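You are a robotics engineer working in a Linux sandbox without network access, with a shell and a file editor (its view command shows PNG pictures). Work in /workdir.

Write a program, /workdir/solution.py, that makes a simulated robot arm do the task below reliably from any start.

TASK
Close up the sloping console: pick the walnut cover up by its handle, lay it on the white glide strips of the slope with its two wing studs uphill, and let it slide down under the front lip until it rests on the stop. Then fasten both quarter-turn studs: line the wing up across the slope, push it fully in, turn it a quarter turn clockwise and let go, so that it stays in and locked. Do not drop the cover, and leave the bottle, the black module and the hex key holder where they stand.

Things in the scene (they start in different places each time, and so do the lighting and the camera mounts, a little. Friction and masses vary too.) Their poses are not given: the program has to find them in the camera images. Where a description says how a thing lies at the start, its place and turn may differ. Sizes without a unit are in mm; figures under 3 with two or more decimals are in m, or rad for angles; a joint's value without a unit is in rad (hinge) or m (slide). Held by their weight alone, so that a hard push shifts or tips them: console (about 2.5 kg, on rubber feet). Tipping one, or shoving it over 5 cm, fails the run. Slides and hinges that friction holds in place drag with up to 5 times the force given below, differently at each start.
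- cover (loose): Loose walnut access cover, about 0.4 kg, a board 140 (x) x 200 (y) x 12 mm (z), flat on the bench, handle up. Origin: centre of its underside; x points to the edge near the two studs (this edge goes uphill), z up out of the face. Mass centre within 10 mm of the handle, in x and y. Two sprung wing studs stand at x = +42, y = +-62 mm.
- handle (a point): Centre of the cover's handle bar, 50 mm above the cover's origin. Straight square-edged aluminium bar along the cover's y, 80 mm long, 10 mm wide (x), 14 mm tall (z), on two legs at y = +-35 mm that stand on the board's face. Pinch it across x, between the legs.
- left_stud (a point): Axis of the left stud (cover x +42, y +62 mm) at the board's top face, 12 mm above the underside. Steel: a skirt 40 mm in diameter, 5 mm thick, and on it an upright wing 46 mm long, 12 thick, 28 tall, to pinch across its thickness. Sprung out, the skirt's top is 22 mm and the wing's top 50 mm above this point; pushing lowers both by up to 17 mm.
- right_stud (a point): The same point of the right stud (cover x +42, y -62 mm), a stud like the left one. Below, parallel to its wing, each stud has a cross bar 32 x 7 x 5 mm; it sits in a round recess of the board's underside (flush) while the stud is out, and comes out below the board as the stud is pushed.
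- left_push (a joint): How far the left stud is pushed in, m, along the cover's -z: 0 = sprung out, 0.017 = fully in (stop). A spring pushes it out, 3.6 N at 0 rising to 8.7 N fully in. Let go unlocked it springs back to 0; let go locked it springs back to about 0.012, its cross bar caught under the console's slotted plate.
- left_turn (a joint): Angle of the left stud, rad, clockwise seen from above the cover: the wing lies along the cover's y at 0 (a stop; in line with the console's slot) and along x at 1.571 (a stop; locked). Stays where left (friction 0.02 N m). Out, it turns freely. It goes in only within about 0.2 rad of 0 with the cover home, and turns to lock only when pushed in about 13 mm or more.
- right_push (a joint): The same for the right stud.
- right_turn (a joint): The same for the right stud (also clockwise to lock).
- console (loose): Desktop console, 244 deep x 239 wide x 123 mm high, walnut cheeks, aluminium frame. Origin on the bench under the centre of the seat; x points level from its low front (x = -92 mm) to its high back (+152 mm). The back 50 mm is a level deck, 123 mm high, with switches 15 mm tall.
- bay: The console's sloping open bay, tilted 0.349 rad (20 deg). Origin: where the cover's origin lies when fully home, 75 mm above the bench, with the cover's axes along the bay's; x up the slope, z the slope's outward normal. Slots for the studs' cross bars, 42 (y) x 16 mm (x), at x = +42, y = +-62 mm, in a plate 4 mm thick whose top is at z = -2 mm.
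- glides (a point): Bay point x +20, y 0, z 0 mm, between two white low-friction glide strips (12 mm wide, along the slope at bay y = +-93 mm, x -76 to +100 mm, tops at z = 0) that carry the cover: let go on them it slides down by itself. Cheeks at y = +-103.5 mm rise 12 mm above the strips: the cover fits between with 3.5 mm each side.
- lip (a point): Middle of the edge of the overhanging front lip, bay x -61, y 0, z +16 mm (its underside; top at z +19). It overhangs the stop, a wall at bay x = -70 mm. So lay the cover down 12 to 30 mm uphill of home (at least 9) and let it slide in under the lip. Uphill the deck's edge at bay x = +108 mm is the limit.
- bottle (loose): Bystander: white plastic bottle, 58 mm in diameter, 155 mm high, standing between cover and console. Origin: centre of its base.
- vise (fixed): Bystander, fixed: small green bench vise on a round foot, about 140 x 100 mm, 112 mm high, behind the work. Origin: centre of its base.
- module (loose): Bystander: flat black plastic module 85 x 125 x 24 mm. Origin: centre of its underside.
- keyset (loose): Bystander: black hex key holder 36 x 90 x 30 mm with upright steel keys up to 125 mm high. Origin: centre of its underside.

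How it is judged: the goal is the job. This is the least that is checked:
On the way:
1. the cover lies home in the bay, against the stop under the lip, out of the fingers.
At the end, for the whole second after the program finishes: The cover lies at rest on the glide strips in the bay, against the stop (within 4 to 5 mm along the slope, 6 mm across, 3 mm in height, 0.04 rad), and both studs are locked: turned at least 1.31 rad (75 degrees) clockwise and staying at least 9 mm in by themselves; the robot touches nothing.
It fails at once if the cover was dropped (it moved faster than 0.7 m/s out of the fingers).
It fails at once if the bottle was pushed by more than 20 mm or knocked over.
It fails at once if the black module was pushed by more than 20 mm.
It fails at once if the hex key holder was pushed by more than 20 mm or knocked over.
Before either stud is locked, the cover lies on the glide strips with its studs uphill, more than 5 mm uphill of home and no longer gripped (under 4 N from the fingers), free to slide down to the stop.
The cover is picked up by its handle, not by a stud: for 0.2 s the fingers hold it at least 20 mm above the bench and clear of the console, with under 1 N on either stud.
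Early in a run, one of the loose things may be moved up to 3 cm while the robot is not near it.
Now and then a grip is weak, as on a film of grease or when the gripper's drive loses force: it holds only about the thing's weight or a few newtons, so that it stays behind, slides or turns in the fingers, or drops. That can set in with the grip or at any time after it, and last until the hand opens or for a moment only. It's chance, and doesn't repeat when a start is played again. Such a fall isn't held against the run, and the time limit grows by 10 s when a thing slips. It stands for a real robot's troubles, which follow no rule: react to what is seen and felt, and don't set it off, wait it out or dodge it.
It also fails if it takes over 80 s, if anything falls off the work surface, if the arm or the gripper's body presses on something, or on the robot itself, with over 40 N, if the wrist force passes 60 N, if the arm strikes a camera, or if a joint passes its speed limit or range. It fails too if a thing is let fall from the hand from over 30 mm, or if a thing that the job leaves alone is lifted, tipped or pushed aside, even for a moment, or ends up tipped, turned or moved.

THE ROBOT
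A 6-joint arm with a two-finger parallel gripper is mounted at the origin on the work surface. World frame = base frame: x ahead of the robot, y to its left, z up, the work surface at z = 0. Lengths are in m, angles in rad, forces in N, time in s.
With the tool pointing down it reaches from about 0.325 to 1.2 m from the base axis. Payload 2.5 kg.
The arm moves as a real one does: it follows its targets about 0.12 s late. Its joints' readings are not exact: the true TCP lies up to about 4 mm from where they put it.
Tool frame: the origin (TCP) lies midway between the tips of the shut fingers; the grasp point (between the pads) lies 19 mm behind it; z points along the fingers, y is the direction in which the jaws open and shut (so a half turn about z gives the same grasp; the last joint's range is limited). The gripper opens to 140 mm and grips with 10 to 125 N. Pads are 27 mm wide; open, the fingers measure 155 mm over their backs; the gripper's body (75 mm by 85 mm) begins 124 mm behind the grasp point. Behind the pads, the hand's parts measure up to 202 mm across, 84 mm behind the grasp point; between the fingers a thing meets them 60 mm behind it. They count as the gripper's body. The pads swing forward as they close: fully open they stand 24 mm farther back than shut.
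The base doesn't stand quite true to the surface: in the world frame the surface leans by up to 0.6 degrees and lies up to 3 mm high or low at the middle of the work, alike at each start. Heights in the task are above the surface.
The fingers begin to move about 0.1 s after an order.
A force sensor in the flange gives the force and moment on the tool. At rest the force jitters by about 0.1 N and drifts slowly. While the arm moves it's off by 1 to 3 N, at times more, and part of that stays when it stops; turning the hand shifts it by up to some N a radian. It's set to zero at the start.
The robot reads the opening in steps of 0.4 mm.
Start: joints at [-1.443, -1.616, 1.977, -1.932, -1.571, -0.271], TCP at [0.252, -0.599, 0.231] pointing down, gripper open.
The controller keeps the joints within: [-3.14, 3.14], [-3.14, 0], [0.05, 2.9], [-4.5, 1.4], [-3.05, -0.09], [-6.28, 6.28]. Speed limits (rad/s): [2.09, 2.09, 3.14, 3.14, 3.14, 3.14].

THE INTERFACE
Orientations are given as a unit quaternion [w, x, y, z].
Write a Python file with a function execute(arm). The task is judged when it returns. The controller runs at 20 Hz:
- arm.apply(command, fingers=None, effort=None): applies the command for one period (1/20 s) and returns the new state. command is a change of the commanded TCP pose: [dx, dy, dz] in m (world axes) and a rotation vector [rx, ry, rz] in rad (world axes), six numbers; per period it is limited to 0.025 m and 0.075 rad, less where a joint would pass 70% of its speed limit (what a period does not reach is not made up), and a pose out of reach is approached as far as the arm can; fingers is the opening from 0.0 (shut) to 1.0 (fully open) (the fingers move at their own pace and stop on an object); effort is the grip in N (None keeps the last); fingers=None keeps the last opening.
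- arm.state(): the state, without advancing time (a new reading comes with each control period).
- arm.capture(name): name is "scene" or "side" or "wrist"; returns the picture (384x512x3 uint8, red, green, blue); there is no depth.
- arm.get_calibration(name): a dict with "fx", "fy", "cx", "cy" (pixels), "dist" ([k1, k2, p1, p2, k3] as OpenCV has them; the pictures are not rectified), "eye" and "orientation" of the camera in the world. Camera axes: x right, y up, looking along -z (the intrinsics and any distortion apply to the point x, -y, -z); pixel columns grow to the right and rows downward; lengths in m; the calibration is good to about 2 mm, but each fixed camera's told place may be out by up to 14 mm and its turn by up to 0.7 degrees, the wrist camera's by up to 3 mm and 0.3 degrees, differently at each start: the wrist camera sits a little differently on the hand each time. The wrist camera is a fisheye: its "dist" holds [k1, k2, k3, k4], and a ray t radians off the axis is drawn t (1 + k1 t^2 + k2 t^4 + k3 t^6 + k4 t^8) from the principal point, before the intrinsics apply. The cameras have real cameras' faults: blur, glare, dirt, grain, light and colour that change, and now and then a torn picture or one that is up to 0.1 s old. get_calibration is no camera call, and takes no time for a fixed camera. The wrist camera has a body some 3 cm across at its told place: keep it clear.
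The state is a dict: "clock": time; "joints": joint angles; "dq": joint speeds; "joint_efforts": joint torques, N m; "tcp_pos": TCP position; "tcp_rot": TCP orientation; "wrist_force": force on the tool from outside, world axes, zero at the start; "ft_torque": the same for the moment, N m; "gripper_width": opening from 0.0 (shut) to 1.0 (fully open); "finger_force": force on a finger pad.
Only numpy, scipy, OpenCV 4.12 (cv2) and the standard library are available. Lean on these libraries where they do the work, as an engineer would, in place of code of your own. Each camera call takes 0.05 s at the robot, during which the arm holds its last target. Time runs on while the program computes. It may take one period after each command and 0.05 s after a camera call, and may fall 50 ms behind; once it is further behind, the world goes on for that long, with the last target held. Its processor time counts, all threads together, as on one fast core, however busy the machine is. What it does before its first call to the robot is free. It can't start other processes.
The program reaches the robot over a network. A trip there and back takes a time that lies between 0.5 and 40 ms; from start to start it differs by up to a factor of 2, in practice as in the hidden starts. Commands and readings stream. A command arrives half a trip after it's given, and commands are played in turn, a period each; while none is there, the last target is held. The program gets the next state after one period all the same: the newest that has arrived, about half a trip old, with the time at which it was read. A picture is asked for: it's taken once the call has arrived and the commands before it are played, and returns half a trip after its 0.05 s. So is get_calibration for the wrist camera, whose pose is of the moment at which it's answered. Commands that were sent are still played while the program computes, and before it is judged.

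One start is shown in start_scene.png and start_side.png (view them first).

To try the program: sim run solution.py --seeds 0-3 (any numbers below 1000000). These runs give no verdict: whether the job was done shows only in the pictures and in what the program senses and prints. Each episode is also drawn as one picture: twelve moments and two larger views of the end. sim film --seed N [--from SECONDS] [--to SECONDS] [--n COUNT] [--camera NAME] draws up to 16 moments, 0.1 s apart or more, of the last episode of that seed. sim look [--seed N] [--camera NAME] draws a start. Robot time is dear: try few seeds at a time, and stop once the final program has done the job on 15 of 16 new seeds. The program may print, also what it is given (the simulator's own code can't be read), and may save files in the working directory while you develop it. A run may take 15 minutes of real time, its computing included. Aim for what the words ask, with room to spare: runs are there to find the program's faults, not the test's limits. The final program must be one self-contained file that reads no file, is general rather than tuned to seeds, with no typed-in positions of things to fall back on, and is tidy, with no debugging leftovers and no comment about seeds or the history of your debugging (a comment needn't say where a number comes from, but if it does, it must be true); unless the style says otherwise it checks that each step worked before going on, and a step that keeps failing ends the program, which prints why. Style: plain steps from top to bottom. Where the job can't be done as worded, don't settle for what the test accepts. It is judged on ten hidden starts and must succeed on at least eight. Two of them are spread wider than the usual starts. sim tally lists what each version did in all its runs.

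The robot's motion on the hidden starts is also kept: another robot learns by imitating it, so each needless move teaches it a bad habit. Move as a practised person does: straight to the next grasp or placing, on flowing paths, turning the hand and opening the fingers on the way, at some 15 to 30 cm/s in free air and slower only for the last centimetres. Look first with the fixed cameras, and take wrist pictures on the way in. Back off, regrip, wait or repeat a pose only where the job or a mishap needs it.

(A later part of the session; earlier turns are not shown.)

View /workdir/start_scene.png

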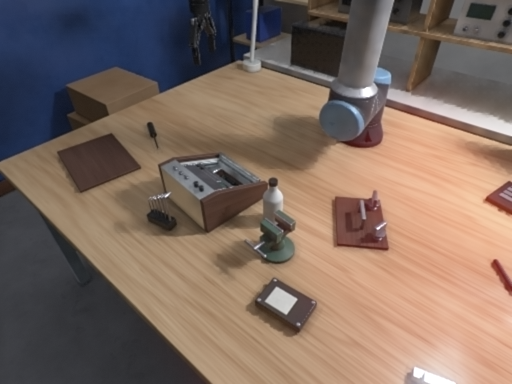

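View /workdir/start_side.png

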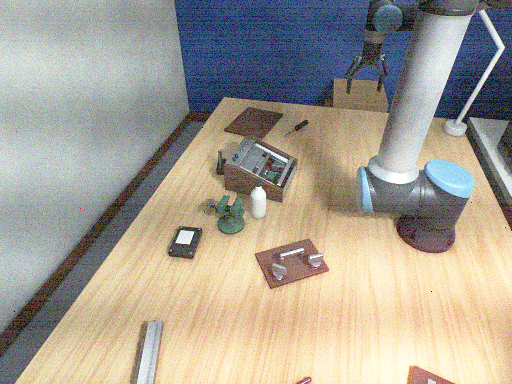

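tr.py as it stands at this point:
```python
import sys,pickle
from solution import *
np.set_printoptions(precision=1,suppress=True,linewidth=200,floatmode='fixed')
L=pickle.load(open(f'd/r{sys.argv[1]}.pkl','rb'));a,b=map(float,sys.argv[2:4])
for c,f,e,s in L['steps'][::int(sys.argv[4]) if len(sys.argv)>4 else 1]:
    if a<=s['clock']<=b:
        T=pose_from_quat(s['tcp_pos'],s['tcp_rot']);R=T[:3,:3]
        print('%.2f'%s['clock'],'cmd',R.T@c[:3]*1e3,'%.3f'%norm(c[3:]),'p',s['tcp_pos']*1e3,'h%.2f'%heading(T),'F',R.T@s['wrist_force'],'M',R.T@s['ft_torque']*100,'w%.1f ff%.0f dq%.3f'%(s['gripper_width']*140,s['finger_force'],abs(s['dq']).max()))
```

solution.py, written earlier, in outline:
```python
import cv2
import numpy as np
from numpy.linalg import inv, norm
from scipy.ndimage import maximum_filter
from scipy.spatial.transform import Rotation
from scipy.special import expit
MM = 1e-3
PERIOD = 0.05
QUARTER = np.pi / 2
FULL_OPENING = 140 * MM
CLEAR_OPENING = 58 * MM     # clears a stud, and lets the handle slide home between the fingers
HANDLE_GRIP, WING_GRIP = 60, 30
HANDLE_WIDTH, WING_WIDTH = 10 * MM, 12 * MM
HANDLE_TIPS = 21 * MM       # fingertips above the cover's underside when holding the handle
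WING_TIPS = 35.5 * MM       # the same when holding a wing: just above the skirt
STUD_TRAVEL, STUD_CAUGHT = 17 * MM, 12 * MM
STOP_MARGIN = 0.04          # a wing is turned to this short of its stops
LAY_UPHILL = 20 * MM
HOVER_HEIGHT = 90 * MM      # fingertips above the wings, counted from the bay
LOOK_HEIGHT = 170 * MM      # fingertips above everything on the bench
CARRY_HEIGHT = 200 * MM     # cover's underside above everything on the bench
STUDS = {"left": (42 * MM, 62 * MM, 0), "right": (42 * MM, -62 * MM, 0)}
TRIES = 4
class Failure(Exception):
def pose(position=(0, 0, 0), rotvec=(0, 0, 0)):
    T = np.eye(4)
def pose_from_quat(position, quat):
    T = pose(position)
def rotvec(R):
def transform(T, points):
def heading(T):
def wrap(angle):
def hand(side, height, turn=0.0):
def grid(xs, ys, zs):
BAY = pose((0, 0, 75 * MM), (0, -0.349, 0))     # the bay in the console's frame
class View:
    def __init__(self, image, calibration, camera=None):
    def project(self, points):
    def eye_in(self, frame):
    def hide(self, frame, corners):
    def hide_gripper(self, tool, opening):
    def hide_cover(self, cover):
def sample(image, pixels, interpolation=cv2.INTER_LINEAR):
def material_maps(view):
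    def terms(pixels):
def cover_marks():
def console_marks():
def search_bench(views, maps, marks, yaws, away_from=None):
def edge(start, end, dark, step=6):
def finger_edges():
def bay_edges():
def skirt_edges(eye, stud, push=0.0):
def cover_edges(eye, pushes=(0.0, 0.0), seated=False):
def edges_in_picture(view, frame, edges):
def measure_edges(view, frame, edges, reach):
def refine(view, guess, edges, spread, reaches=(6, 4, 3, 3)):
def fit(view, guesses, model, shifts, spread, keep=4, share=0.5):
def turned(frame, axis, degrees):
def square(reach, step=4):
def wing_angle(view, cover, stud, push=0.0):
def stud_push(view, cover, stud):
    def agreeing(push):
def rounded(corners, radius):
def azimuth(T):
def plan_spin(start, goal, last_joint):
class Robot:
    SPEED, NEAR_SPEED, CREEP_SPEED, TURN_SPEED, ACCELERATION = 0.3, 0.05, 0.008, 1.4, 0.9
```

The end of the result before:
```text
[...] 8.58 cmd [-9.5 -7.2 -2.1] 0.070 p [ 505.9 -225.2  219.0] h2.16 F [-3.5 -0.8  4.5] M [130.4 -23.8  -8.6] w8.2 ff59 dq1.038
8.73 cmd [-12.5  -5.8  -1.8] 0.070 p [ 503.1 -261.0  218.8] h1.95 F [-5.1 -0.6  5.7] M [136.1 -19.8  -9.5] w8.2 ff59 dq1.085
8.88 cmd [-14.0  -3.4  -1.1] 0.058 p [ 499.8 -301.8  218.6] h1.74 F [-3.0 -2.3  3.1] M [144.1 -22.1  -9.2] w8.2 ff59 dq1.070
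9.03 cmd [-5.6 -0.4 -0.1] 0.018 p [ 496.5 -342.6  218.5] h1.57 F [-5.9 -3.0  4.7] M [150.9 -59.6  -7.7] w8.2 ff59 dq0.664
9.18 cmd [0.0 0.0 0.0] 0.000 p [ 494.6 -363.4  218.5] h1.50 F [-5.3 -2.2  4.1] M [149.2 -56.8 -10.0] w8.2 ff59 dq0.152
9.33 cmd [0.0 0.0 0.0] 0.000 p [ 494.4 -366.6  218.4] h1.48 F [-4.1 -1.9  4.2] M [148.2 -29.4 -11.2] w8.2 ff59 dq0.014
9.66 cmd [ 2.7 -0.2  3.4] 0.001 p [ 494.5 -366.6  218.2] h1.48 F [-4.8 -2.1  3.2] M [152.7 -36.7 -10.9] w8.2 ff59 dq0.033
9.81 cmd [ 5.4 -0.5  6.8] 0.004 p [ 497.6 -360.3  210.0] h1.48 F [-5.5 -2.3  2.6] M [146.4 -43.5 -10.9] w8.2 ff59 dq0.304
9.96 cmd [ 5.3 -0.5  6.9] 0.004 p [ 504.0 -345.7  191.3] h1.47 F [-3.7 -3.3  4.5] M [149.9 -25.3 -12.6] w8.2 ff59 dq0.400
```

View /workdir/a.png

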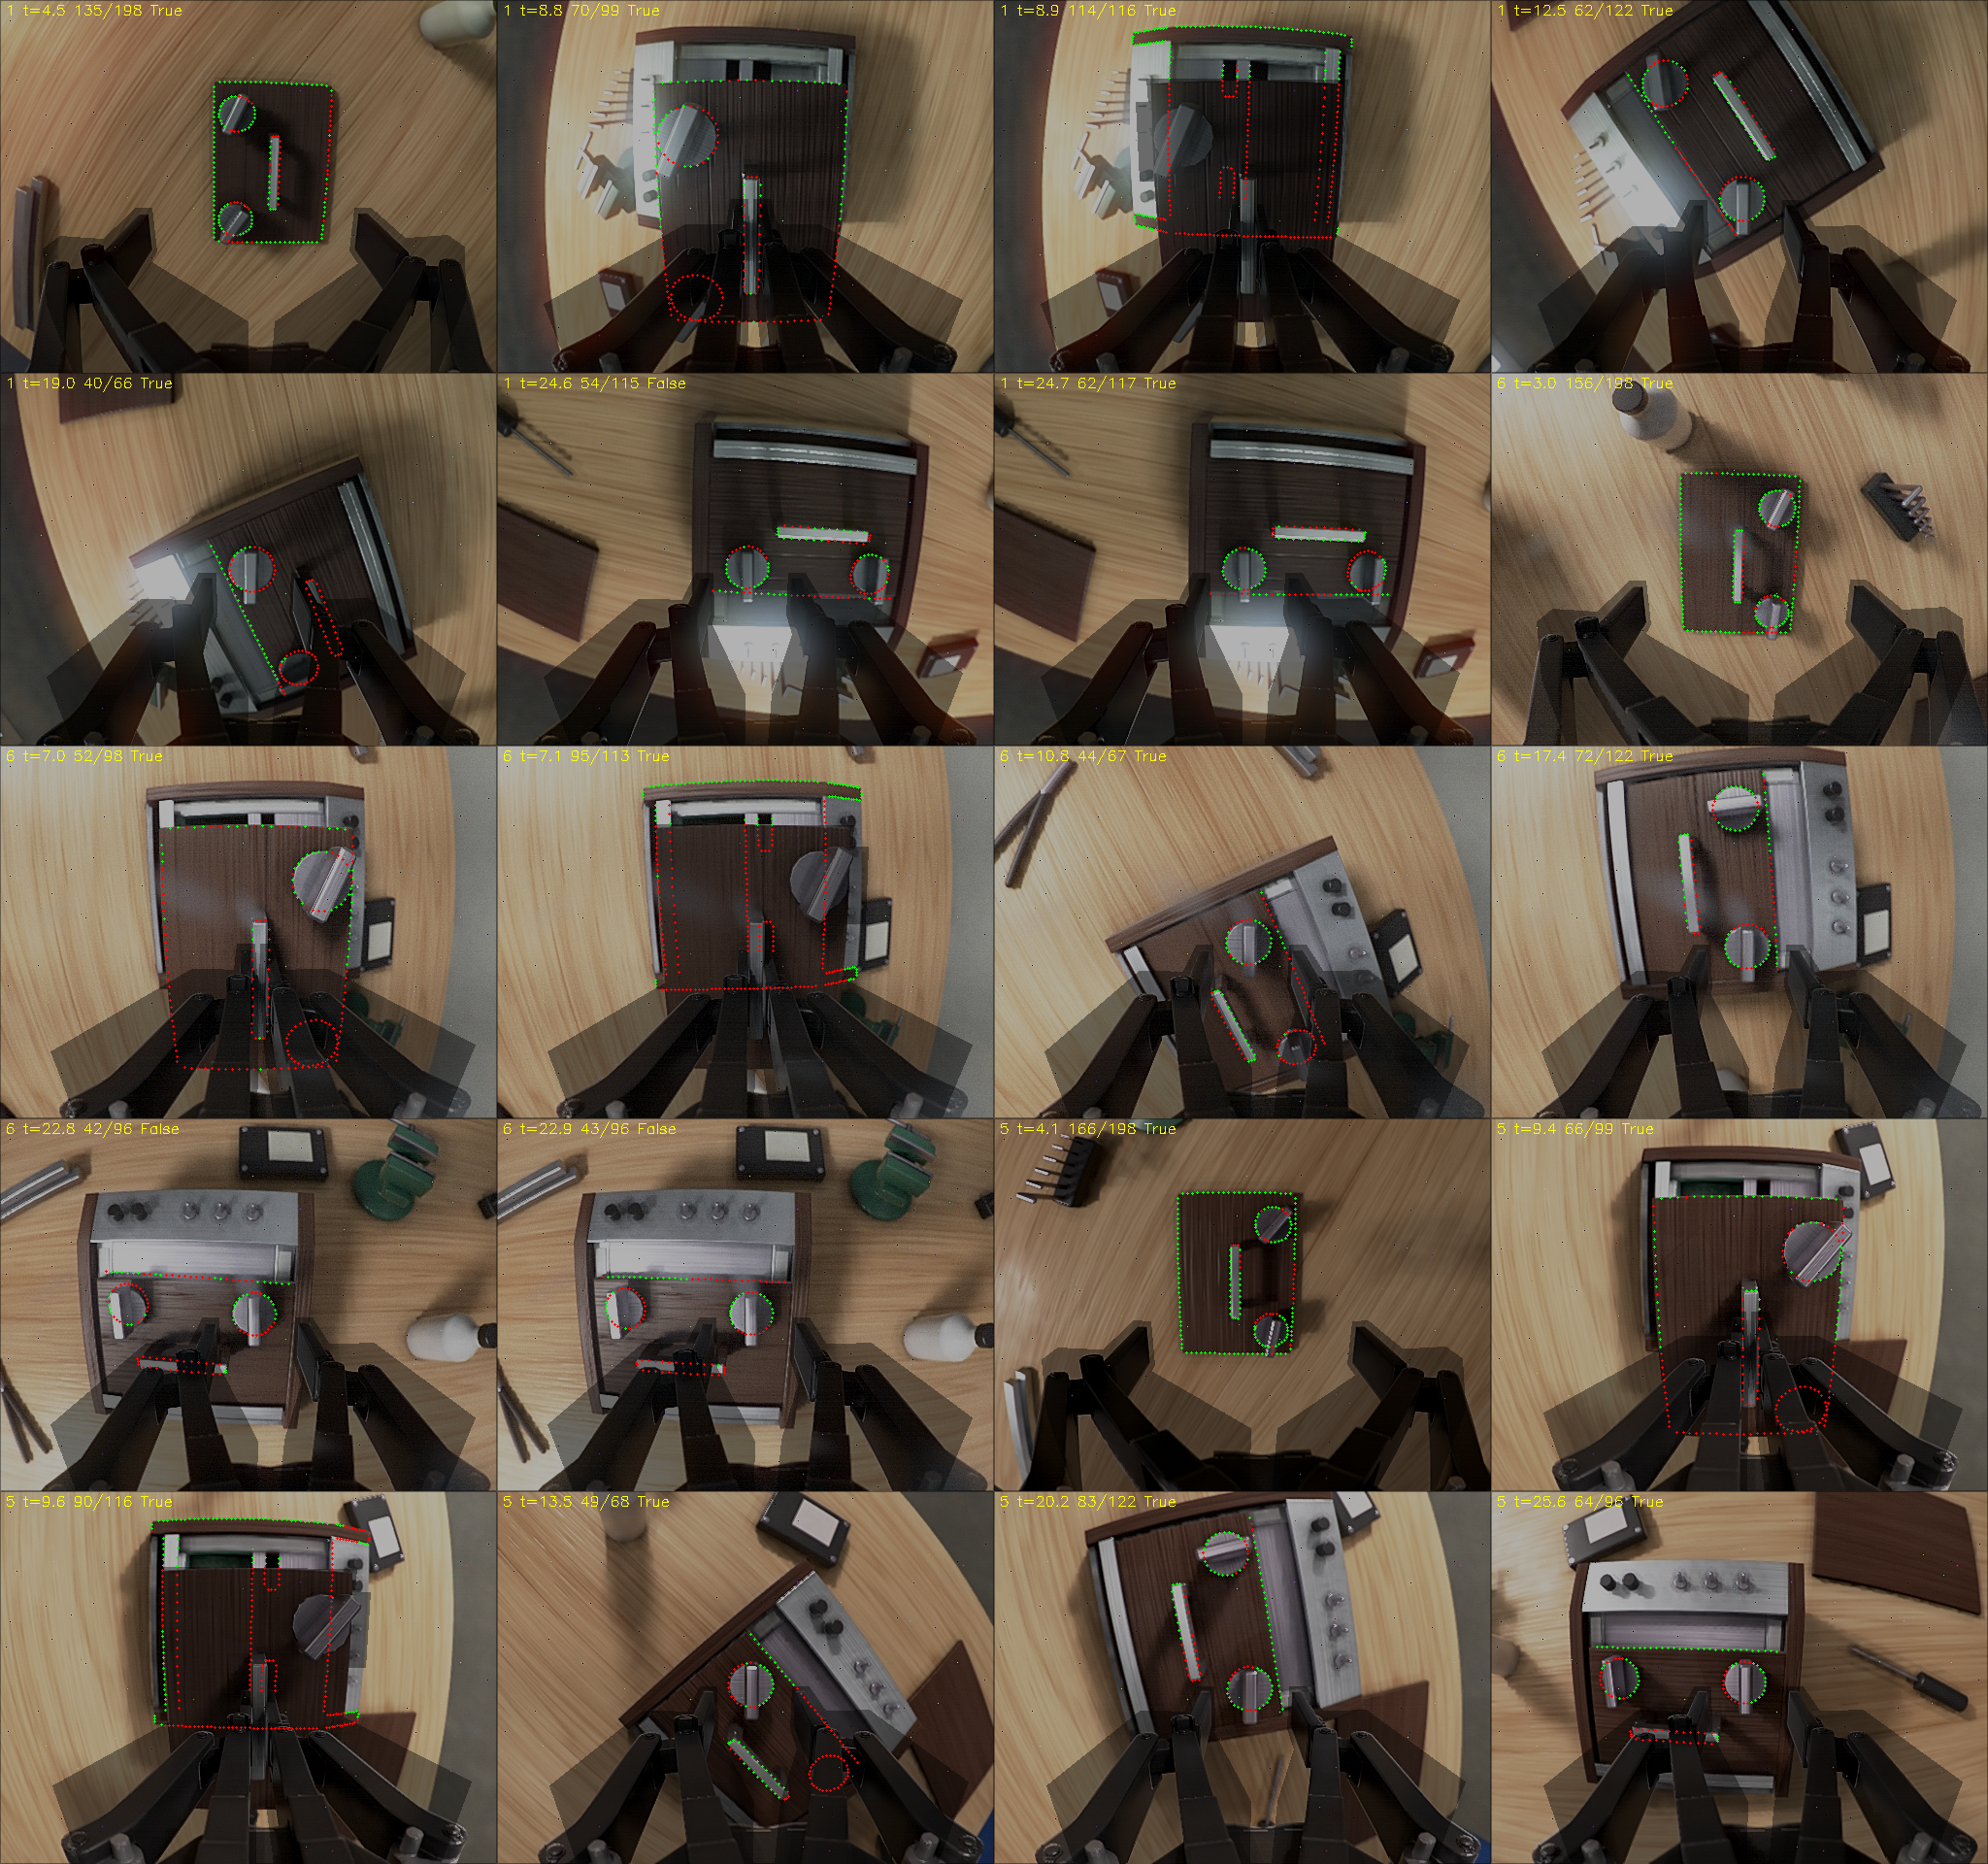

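```bash
cd /workdir; cat > t6.py <<'E'
import pickle
from solution import *
np.set_printoptions(precision=1,suppress=True,linewidth=200)
o=[]
for s in (0,1,2,4,5,6,7):
    L=pickle.load(open(f'd/r{s}.pkl','rb'))
    for k in (1,2,4,5,6):
        t,im,cal,cam,free,(T,n,m),E,ok,g=L['fits'][k]
        v=View(im,cal,cam);v.free=free.astype('f4');p,nn,off,w=measure_edges(v,T,E,4);P=E[:,0]/MM
        G={'skL':(np.arange(len(P))<30),'skR':(np.arange(len(P))//30==1),'h+':(P[:,0].round(2)==5),'h-':P[:,0].round(2)==-5,'x+':P[:,0].round(2)==70,'x-':P[:,0].round(2)==-70,'y+':P[:,1].round(2)==100,'y-':P[:,1].round(2)==-100}
        print(s,k,(v.eye_in(T)*1e3).round(),' '.join(f'{n}:{np.median(off[m&(w>.5)]):+.1f}' for n,m in G.items() if (m&(w>.5)).sum()>5))
        if k in(2,5) and s in (1,2,5,6):
            u=v.project(transform(T,[[0.02,0.05*np.sign(v.eye_in(T)[1]),.03]]))[0].astype(int);x0,y0=u[0]-80,max(u[1]-70,0)
            a=cv2.resize((255*(im[y0:y0+150,x0:x0+160,::-1]/255)**.7).astype('u1'),None,fx=3.2,fy=3.2,interpolation=2)
            for q in p: cv2.circle(a,tuple(np.rint((q-[x0,y0]+.5)*3.2-.5).astype(int)),1,(0,0,255),-1)
            o.append(a)
cv2.imwrite('a.png',np.vstack([np.hstack(o[::2]),np.hstack(o[1::2])]))
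E
python3 t6.py
```

View /workdir/a.png

```text
0 1 [-22.  88. 394.] skL:-0.2 skR:-0.3 h+:-0.1 h-:+1.3 x+:+0.1 x-:+0.2 y+:-0.1 y-:-0.9
0 2 [ -6.  80. 245.] skL:-0.4 x+:+0.1 x-:-0.1 y+:+0.1
0 4 [ 58. 141. 312.] skL:-0.6 skR:-0.5 h+:-0.1 x+:-0.2
0 5 [ 95.  -4. 312.] skL:+0.1 skR:-0.4 h+:+0.1 h-:+0.0 x+:+0.3
0 6 [123. -53. 316.] skL:-0.8 skR:-0.1 x+:-0.1
1 1 [ 30. -68. 399.] skL:-0.4 skR:-0.1 h+:-0.8 h-:-1.2 x+:+0.0 x-:-2.6 y+:+0.0 y-:+0.1
1 2 [  4. -81. 244.] skR:-0.8 x+:+0.2 x-:-0.0 y-:-0.0
1 4 [  0.  -7. 314.] skL:-0.5 skR:-0.6 h+:+0.1 h-:-1.6 x+:+1.1
1 5 [  14. -135.  313.] skL:+0.8 skR:-1.0 x+:+0.1
1 6 [-39. -69. 318.] skL:-1.3 skR:-0.5 h+:-1.0 h-:-0.4 x+:+0.3
2 1 [ 32. -64. 396.] skL:-0.5 skR:-0.2 h+:-0.2 h-:-1.0 x+:-0.0 x-:-3.1 y+:+0.2 y-:-0.2
2 2 [  7. -83. 245.] skR:-0.3 x+:+0.1 x-:-1.0 y-:-0.0
2 4 [ -7.  -3. 314.] skL:-0.2 skR:-0.4 h+:-0.1 h-:-0.2 x+:-0.0
2 5 [  17. -138.  314.] skL:-2.0 skR:-0.5 x+:-0.0
2 6 [-39. -71. 318.] skL:-1.6 skR:-0.2 h+:-0.2 h-:-2.3 x+:-0.1
4 1 [ 12. -82. 398.] skL:-0.2 skR:-0.3 h+:+0.0 h-:-1.1 x+:+0.2 x-:-3.3 y+:-0.2 y-:+0.0
4 2 [  6. -79. 246.] skR:-0.4 x+:+0.0 x-:-0.0 y-:-0.1
4 4 [ 17. -12. 316.] skL:-0.7 skR:-0.4 h+:-1.5 h-:-0.3 x+:-0.0
4 5 [  18. -134.  316.] skL:-2.1 skR:-0.6 x+:-0.1
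4 6 [-36. -70. 320.] skL:-1.5 skR:-0.3 h+:-0.3 h-:-1.9 x+:-0.1
5 1 [  7.  59. 399.] skL:-0.1 skR:-0.1 h+:-0.6 h-:+0.1 x+:-0.5 x-:+0.2 y+:-0.5 y-:+0.1
5 2 [ -7.  82. 248.] skL:-0.3 x+:+0.0 x-:+0.0 y+:+0.1
5 4 [ 88. 123. 315.] skL:-1.3 h+:-0.2 h-:-0.7 x+:+0.3
5 5 [ 49.  18. 316.] skL:-0.4 skR:-0.3 h+:-2.0 h-:-0.9 x+:+0.2
5 6 [120. -55. 318.] skL:-0.6 skR:-0.5 x+:-0.0
6 1 [ -2.  91. 394.] skL:-0.1 skR:-0.2 h+:-1.4 h-:-0.3 x+:-0.0 x-:-0.0 y+:+0.1 y-:-0.2
6 2 [ -8.  76. 246.] skL:-0.4 x+:+0.1 x-:+0.3 y+:-0.0
6 4 [ 68. 135. 312.] skL:-0.6 skR:-1.1 h+:-0.2 x+:-0.1
6 5 [ 41.  20. 312.] skL:-0.4 skR:-0.3 h+:-1.8 h-:-0.9 x+:-0.6
6 6 [123. -50. 315.] skL:+0.3 skR:-0.4 x+:+0.2
7 1 [-15.  91. 396.] skL:-0.2 skR:-0.5 h+:-1.5 h-:-0.3 x+:+0.0 x-:-0.1 y+:+0.1 y-:-0.5
7 2 [ -5.  73. 246.] skL:-0.5 x+:-0.0 x-:-0.0 y+:+0.1
7 4 [ 67. 137. 313.] skL:-0.6 skR:-3.1 h+:-0.2 x+:+0.0
7 5 [ 65.  10. 313.] skL:-0.1 skR:-0.7 h+:-1.0 h-:-0.7 x+:+0.0
7 6 [122. -55. 316.] skL:-0.6 skR:-0.4 x+:+0.0
```

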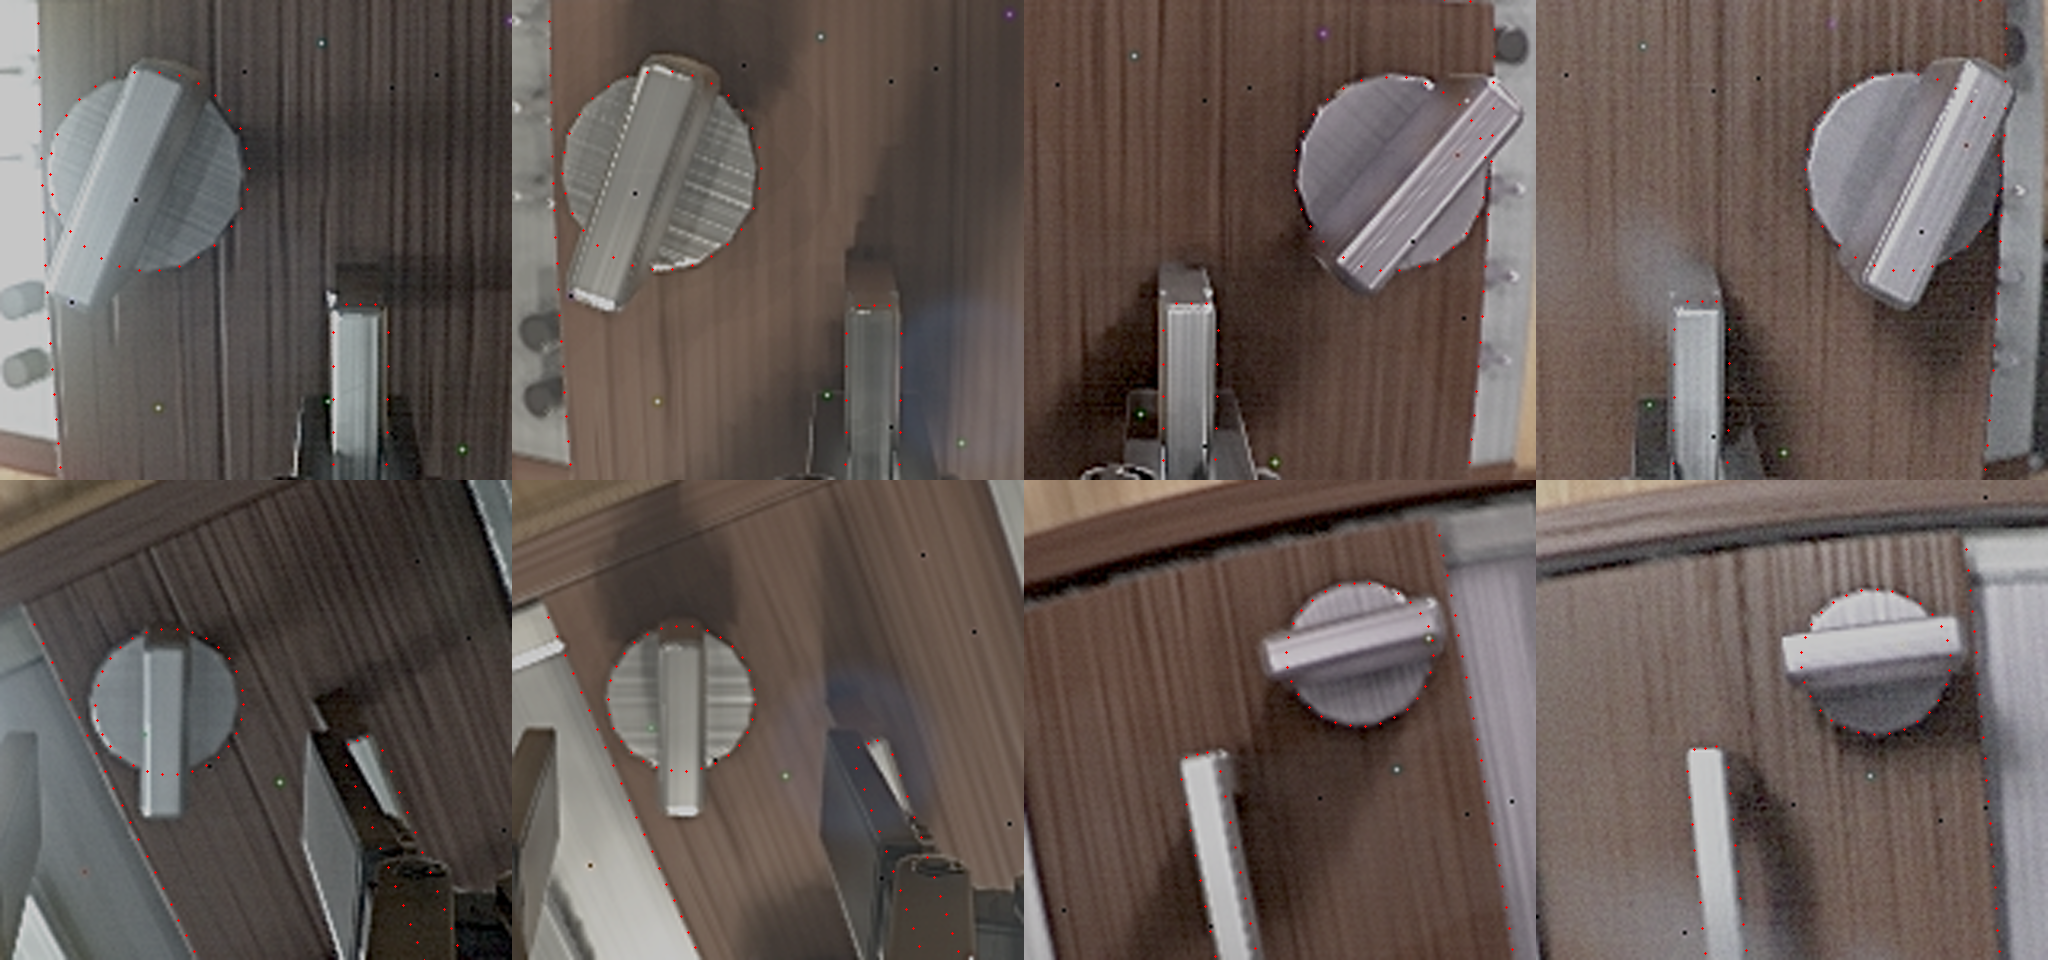

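```bash
cd /workdir; python3 tr.py 7 12 16.4 2 | cut -c1-150; python3 tr.py 4 12 16.4 2| cut -c1-150
```

```text
12.03 cmd [ 0.0 -0.0  2.4] 0.000 p [ 615.7 -117.7  129.8] h1.06 F [-1.6 -3.1 -0.7] M [ 84.4 -33.4  -4.9] w28.0 ff0 dq0.145
12.12 cmd [ 0.0 -0.0  1.2] 0.000 p [ 617.5 -118.0  125.1] h1.06 F [-1.7 -2.7 -1.0] M [ 83.1 -33.0  -3.2] w28.0 ff0 dq0.114
12.22 cmd [0.0 0.0 0.0] 0.000 p [ 618.6 -118.1  122.0] h1.06 F [-1.8 -3.0 -0.1] M [ 84.3 -33.8  -5.0] w28.0 ff0 dq0.052
12.32 cmd [0.0 0.0 0.0] 0.000 p [ 618.9 -118.1  120.9] h1.06 F [-2.0 -6.0 -3.8] M [191.0 -35.9  -6.4] w20.2 ff2 dq0.008
12.43 cmd [0.0 0.0 0.0] 0.000 p [ 619.1 -118.2  120.9] h1.06 F [-2.5 -4.2 -4.2] M [126.6 -44.3   2.6] w10.6 ff34 dq0.002
12.53 cmd [0.0 0.0 0.0] 0.002 p [ 619.1 -118.2  120.9] h1.06 F [-2.3 -4.4 -4.3] M [129.6 -38.0   3.4] w10.6 ff34 dq0.002
12.62 cmd [0.0 0.0 0.0] 0.026 p [ 619.1 -118.2  120.9] h1.06 F [-1.3 -4.5 -4.4] M [124.2 -35.9   4.1] w10.6 ff34 dq0.133
12.72 cmd [0.0 0.0 0.0] 0.057 p [ 619.1 -118.3  120.9] h1.09 F [-2.1 -4.4 -4.8] M [120.9 -40.1   4.1] w10.6 ff34 dq0.591
12.82 cmd [0.0 0.0 0.0] 0.057 p [ 619.1 -118.3  121.0] h1.18 F [-1.5 -4.5 -4.6] M [115.0 -22.8   4.3] w10.6 ff34 dq1.057
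12.93 cmd [0.0 0.0 0.0] 0.026 p [ 619.2 -118.3  121.1] h1.28 F [-1.2 -4.8 -4.9] M [101.6  -6.3   2.0] w10.6 ff34 dq0.973
13.03 cmd [0.0 0.0 0.0] 0.002 p [ 619.2 -118.3  121.1] h1.35 F [-1.4 -3.8 -4.8] M [ 95.7 -12.4   3.6] w10.6 ff34 dq0.474
13.12 cmd [ 0.0 -0.0  0.9] 0.000 p [ 619.2 -118.3  121.0] h1.37 F [-1.8 -4.3 -4.8] M [101.4 -11.0   2.3] w10.6 ff34 dq0.119
13.22 cmd [ 0.0 -0.0  1.7] 0.000 p [ 619.6 -118.3  120.1] h1.38 F [-1.5 -5.0 -4.9] M [118.9   4.8   3.6] w10.6 ff34 dq0.053
13.32 cmd [ 0.0 -0.0  1.7] 0.000 p [ 620.5 -118.5  117.5] h1.38 F [-1.5 -4.1 -4.9] M [122.7  12.6   2.9] w10.6 ff34 dq0.080
13.43 cmd [ 0.0 -0.0  1.7] 0.000 p [ 621.7 -118.7  114.4] h1.38 F [-1.0 -5.1 -6.5] M [128.7  17.7   2.9] w10.6 ff34 dq0.087
13.53 cmd [ 0.0 -0.0  0.9] 0.000 p [ 622.8 -118.9  111.2] h1.38 F [-0.9 -5.2 -7.3] M [135.1  26.2   2.4] w10.6 ff34 dq0.081
13.62 cmd [ 0.0 -0.0  0.4] 0.000 p [ 623.7 -119.1  108.9] h1.38 F [-0.3 -4.8 -7.9] M [130.7  31.8   2.9] w10.6 ff34 dq0.039
13.72 cmd [ 0.0 -0.0  0.4] 0.000 p [ 624.0 -119.1  107.8] h1.38 F [-0.8 -5.7 -8.3] M [145.8  33.6   2.7] w10.6 ff34 dq0.023
13.82 cmd [ 0.0 -0.0  0.4] 0.000 p [ 624.3 -119.2  107.0] h1.38 F [-0.4 -5.4 -8.6] M [151.6  36.8   3.3] w10.6 ff34 dq0.020
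13.93 cmd [ 0.0 -0.0  0.4] 0.000 p [ 624.6 -119.2  106.3] h1.38 F [-0.7 -5.7 -8.6] M [155.0  39.2   3.1] w10.6 ff35 dq0.019
14.03 cmd [ 0.0 -0.0  0.4] 0.000 p [ 624.9 -119.3  105.6] h1.38 F [  0.7  -7.0 -15.6] M [201.6  54.8   2.9] w10.6 ff36 dq0.022
14.12 cmd [-0.0  0.0 -0.0] 0.000 p [ 625.2 -119.4  105.6] h1.38 F [  0.8  -9.5 -21.2] M [306.9  73.4   1.8] w10.6 ff36 dq0.017
14.22 cmd [-0.0  0.0 -0.2] 0.000 p [ 624.9 -119.3  105.9] h1.38 F [-0.9 -5.6 -9.1] M [138.8  23.6   1.7] w10.6 ff34 dq0.009
14.32 cmd [-0.0  0.0 -0.2] 0.000 p [ 624.8 -119.3  106.2] h1.38 F [-1.3 -5.3 -9.0] M [135.2  19.2   2.5] w10.6 ff34 dq0.010
14.43 cmd [-0.0  0.0 -0.0] 0.000 p [ 624.6 -119.3  106.6] h1.38 F [-1.1 -5.0 -8.7] M [136.4  17.4   2.4] w10.6 ff34 dq0.008
14.53 cmd [0.0 0.0 0.0] 0.011 p [ 624.5 -119.2  106.8] h1.38 F [-1.1 -5.5 -8.3] M [133.2  13.9   0.6] w10.6 ff34 dq0.033
14.62 cmd [0.0 0.0 0.0] 0.043 p [ 624.5 -119.2  106.8] h1.36 F [-0.6 -5.0 -8.1] M [110.3  36.9 -14.3] w10.6 ff34 dq0.352
14.72 cmd [0.0 0.0 0.0] 0.066 p [ 624.6 -119.2  106.8] h1.31 F [ 0.4 -4.0 -9.0] M [ 57.1  90.7 -15.1] w10.6 ff34 dq0.923
14.82 cmd [0.0 0.0 0.0] 0.068 p [ 624.7 -119.2  107.0] h1.20 F [ 0.9 -3.4 -8.8] M [ 41.8 105.2 -13.7] w10.6 ff34 dq1.281
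14.93 cmd [0.0 0.0 0.0] 0.068 p [ 624.9 -119.2  107.1] h1.08 F [  0.9  -4.0 -10.5] M [ 47.2  97.1 -13.2] w10.6 ff35 dq1.351
15.03 cmd [0.0 0.0 0.0] 0.068 p [ 625.0 -119.2  107.2] h0.94 F [ 0.2 -3.5 -8.6] M [ 20.1 115.4 -13.8] w10.6 ff35 dq1.343
15.12 cmd [0.0 0.0 0.0] 0.068 p [ 625.1 -119.3  107.3] h0.81 F [ 0.2 -2.6 -8.8] M [  7.2 101.6 -13.7] w10.6 ff36 dq1.324
15.22 cmd [0.0 0.0 0.0] 0.068 p [ 625.1 -119.4  107.4] h0.68 F [-0.6 -2.2 -8.6] M [  5.6  76.8 -12.8] w10.6 ff36 dq1.310
15.32 cmd [0.0 0.0 0.0] 0.068 p [ 625.1 -119.4  107.4] h0.54 F [-1.2 -1.8 -8.6] M [  9.4  41.0 -12.9] w10.6 ff36 dq1.302
15.43 cmd [0.0 0.0 0.0] 0.068 p [ 625.0 -119.4  107.2] h0.40 F [-3.0 -3.7 -8.4] M [ 33.6 -21.6 -12.3] w10.6 ff36 dq1.303
15.53 cmd [0.0 0.0 0.0] 0.068 p [ 624.7 -119.3  106.9] h0.27 F [-5.3 -4.1 -8.4] M [  71.3 -106.8  -11.5] w10.6 ff36 dq1.318
15.62 cmd [0.0 0.0 0.0] 0.057 p [ 624.5 -119.3  106.8] h0.13 F [-4.8 -2.5 -7.9] M [  78.2 -122.5  -11.1] w10.6 ff36 dq1.306
15.72 cmd [0.0 0.0 0.0] 0.026 p [ 624.4 -119.2  106.7] h0.00 F [-4.0 -2.4 -7.4] M [  75.4 -145.7  -10.7] w10.6 ff36 dq1.030
15.82 cmd [0.0 0.0 0.0] 0.003 p [ 624.3 -119.0  106.6] h-0.07 F [-4.6 -1.9 -8.2] M [  69.4 -164.2  -10.5] w10.6 ff35 dq0.489
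15.93 cmd [0.0 0.0 0.0] 0.000 p [ 624.2 -119.0  106.5] h-0.10 F [-5.0 -3.0 -8.6] M [  79.9 -184.7  -10.9] w10.6 ff34 dq0.124
16.02 cmd [0.0 0.0 0.0] 0.000 p [ 624.5 -119.3  106.8] h-0.11 F [-3.4  0.2 -8.8] M [ -16.5 -131.8   -4.4] w23.8 ff4 dq0.026
16.12 cmd [ 0.0  0.0 -3.6] 0.000 p [ 624.3 -119.4  107.0] h-0.11 F [-3.3  0.5 -7.8] M [ -30.2 -127.2   -6.3] w24.1 ff4 dq0.027
16.23 cmd [ 0.0  0.0 -9.9] 0.000 p [ 622.7 -119.2  111.1] h-0.11 F [-2.8 -0.3  2.1] M [  7.4 -88.7  -1.6] w44.4 ff0 dq0.254
16.32 cmd [ -0.0  -0.0 -10.8] 0.000 p [ 617.5 -118.0  124.0] h-0.11 F [-2.6 -0.1  1.2] M [  6.7 -87.3  -1.8] w57.9 ff0 dq0.466
12.04 cmd [ 0.0 -0.0  2.0] 0.000 p [499.9 291.2 124.8] h-2.14 F [-1.5  1.7  0.8] M [-80.7  26.0  -0.4] w28.0 ff0 dq0.132
12.14 cmd [ 0.0 -0.0  0.3] 0.000 p [501.4 290.9 120.7] h-2.14 F [-1.9  1.7  0.8] M [-82.0  24.1  -0.5] w28.0 ff0 dq0.089
12.24 cmd [0.0 0.0 0.0] 0.000 p [502.1 290.7 118.7] h-2.14 F [-2.7  2.3  1.0] M [-82.0  26.0  -0.6] w28.0 ff0 dq0.028
12.34 cmd [0.0 0.0 0.0] 0.000 p [502.5 290.7 118.6] h-2.14 F [-2.0  2.6 -2.9] M [-91.2  34.6   8.1] w10.6 ff33 dq0.009
12.44 cmd [0.0 0.0 0.0] 0.000 p [502.5 290.7 118.5] h-2.14 F [-1.6  2.3 -3.3] M [-76.6  47.0   6.1] w10.6 ff33 dq0.002
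12.54 cmd [0.0 0.0 0.0] 0.011 p [502.5 290.7 118.5] h-2.14 F [-1.3  1.9 -3.1] M [-76.8  48.7   8.3] w10.6 ff33 dq0.035
12.64 cmd [0.0 0.0 0.0] 0.043 p [502.5 290.8 118.5] h-2.12 F [-1.9  2.6 -3.3] M [-85.8  34.4   9.3] w10.6 ff33 dq0.332
12.74 cmd [0.0 0.0 0.0] 0.063 p [502.5 290.8 118.4] h-2.06 F [-1.4  3.6 -3.0] M [-100.2   35.0    8.5] w10.6 ff33 dq0.869
12.84 cmd [0.0 0.0 0.0] 0.043 p [502.5 290.8 118.5] h-1.97 F [-1.9  2.8 -3.0] M [-124.4   15.6    8.3] w10.6 ff33 dq1.094
12.94 cmd [0.0 0.0 0.0] 0.011 p [502.4 290.8 118.4] h-1.88 F [-1.2  3.7 -2.8] M [-147.4   -3.7    7.4] w10.6 ff33 dq0.730
13.04 cmd [ 0.0 -0.0  0.2] 0.000 p [502.3 290.8 118.3] h-1.83 F [-2.1  2.9 -2.9] M [-152.1  -13.6    7.5] w10.6 ff33 dq0.253
13.14 cmd [ 0.0 -0.0  1.5] 0.000 p [502.5 290.8 118.0] h-1.82 F [-2.2  3.4 -3.5] M [-164.3   -3.9    8.4] w10.6 ff33 dq0.055
13.24 cmd [0.0 0.0 1.7] 0.000 p [503.1 290.6 116.2] h-1.82 F [-1.7  3.8 -4.1] M [-165.0   16.8    8.2] w10.6 ff33 dq0.075
13.34 cmd [0.0 0.0 1.7] 0.000 p [504.2 290.4 113.2] h-1.82 F [-1.7  4.4 -5.7] M [-170.2   15.2    8.1] w10.6 ff33 dq0.089
13.44 cmd [0.0 0.0 1.5] 0.000 p [505.3 290.2 110.0] h-1.82 F [-1.5  3.3 -6.1] M [-176.5   28.8    8.9] w10.6 ff33 dq0.091
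13.54 cmd [0.0 0.0 0.2] 0.000 p [506.4 289.9 107.1] h-1.82 F [-1.0  3.7 -5.8] M [-172.5   34.0    7.6] w10.6 ff33 dq0.064
13.64 cmd [0.0 0.0 0.4] 0.000 p [506.9 289.8 105.5] h-1.82 F [-1.3  4.1 -7.1] M [-180.4   40.6    8.0] w10.6 ff33 dq0.030
13.74 cmd [0.0 0.0 0.4] 0.000 p [507.2 289.7 104.7] h-1.82 F [-0.5  3.9 -7.3] M [-186.8   51.0    8.3] w10.6 ff34 dq0.022
13.84 cmd [0.0 0.0 0.4] 0.000 p [507.5 289.7 103.9] h-1.82 F [-0.2  3.6 -7.4] M [-188.4   56.5    8.5] w10.6 ff34 dq0.021
13.94 cmd [0.0 0.0 0.4] 0.000 p [507.8 289.6 103.2] h-1.82 F [ 0.1  3.9 -7.7] M [-189.1   63.8    8.2] w10.6 ff34 dq0.020
14.04 cmd [0.0 0.0 0.4] 0.000 p [508.1 289.6 102.5] h-1.82 F [  0.3   5.3 -16.1] M [-243.6  108.9    8.6] w10.6 ff35 dq0.023
14.14 cmd [-0.0 -0.0 -0.0] 0.000 p [508.6 289.7 102.6] h-1.82 F [  0.5   5.2 -17.5] M [-244.1  102.7    9.0] w10.6 ff35 dq0.017
14.24 cmd [-0.0 -0.0 -0.2] 0.000 p [508.3 289.7 102.8] h-1.82 F [-1.6  2.7 -7.8] M [-137.8    6.5    7.7] w10.6 ff34 dq0.008
14.34 cmd [-0.0 -0.0 -0.2] 0.000 p [508.2 289.7 103.2] h-1.82 F [-1.8  2.8 -7.4] M [-137.1   -0.7    7.3] w10.6 ff34 dq0.013
14.44 cmd [-0.0 -0.0 -0.0] 0.000 p [508.0 289.8 103.6] h-1.82 F [-1.9  2.3 -7.4] M [-138.2   -3.0    8.2] w10.6 ff34 dq0.007
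14.54 cmd [0.0 0.0 0.0] 0.011 p [507.9 289.8 103.8] h-1.82 F [-2.0  3.0 -7.6] M [-132.9   -5.3    5.6] w10.6 ff34 dq0.034
14.64 cmd [0.0 0.0 0.0] 0.043 p [507.9 289.7 103.8] h-1.83 F [-2.1  2.4 -7.4] M [-104.6   -4.6   -9.1] w10.6 ff33 dq0.331
14.74 cmd [0.0 0.0 0.0] 0.066 p [508.0 289.8 103.9] h-1.89 F [-1.8  1.6 -7.2] M [-33.7 -42.0 -11.0] w10.6 ff33 dq0.868
14.84 cmd [0.0 0.0 0.0] 0.068 p [508.4 289.9 104.2] h-1.99 F [-2.9 -0.4 -7.5] M [ 23.6 -50.2  -9.8] w10.6 ff33 dq1.207
14.94 cmd [0.0 0.0 0.0] 0.068 p [508.6 289.9 104.3] h-2.12 F [-2.0  1.1 -7.0] M [ 26.7 -37.5  -9.4] w10.6 ff33 dq1.284
15.04 cmd [0.0 0.0 0.0] 0.068 p [508.7 289.8 104.4] h-2.25 F [-1.7 -0.8 -7.8] M [ 95.3 -33.7 -10.0] w10.6 ff34 dq1.291
15.14 cmd [0.0 0.0 0.0] 0.068 p [508.8 289.7 104.5] h-2.39 F [-2.7  0.3 -6.1] M [126.4 -37.5  -9.8] w10.6 ff35 dq1.293
15.24 cmd [0.0 0.0 0.0] 0.068 p [508.9 289.6 104.6] h-2.52 F [-2.0 -2.3 -7.6] M [186.8 -42.5 -10.0] w10.6 ff35 dq1.303
15.34 cmd [0.0 0.0 0.0] 0.068 p [508.9 289.5 104.6] h-2.66 F [-3.0 -2.9 -7.6] M [226.3 -33.9  -9.5] w10.6 ff35 dq1.321
15.44 cmd [0.0 0.0 0.0] 0.068 p [508.8 289.3 104.5] h-2.79 F [-2.4 -1.7 -8.7] M [245.8 -26.1 -10.8] w10.6 ff35 dq1.347
15.54 cmd [0.0 0.0 0.0] 0.068 p [508.7 289.4 104.4] h-2.93 F [-2.1 -1.6 -7.6] M [191.3 -18.0 -11.2] w10.6 ff35 dq1.381
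15.64 cmd [0.0 0.0 0.0] 0.057 p [508.5 289.4 104.2] h-3.07 F [-2.7  1.4 -8.1] M [101.9  11.6 -10.8] w10.6 ff36 dq1.384
15.74 cmd [0.0 0.0 0.0] 0.026 p [508.3 289.5 104.1] h3.09 F [-1.1  2.5 -6.7] M [ 63.4  19.3 -11.5] w10.6 ff35 dq1.099
15.84 cmd [0.0 0.0 0.0] 0.003 p [508.1 289.6 103.9] h3.01 F [-0.3  3.4 -7.6] M [ 47.6  43.5 -10.9] w10.6 ff34 dq0.522
15.94 cmd [0.0 0.0 0.0] 0.000 p [508.0 289.7 103.9] h2.98 F [-1.2  3.1 -7.4] M [ 47.1  65.9 -11.3] w10.6 ff34 dq0.131
16.04 cmd [0.0 0.0 0.0] 0.000 p [508.0 289.9 103.9] h2.98 F [ 0.3  8.5 -6.9] M [-154.5  114.1   -5.5] w23.8 ff4 dq0.027
16.14 cmd [-0.0  0.0 -3.5] 0.000 p [507.9 290.0 104.1] h2.98 F [ 0.2  8.5 -6.4] M [-153.7  109.5   -6.9] w23.8 ff4 dq0.027
16.24 cmd [-0.0  0.0 -9.7] 0.000 p [506.2 290.2 108.1] h2.98 F [-0.4  4.6  2.1] M [-15.4  80.9  -4.6] w44.4 ff0 dq0.255
16.34 cmd [  0.0  -0.0 -10.6] 0.000 p [501.2 290.8 120.6] h2.98 F [-0.4  4.8  2.7] M [-14.6  80.6  -4.0] w57.9 ff0 dq0.467
```

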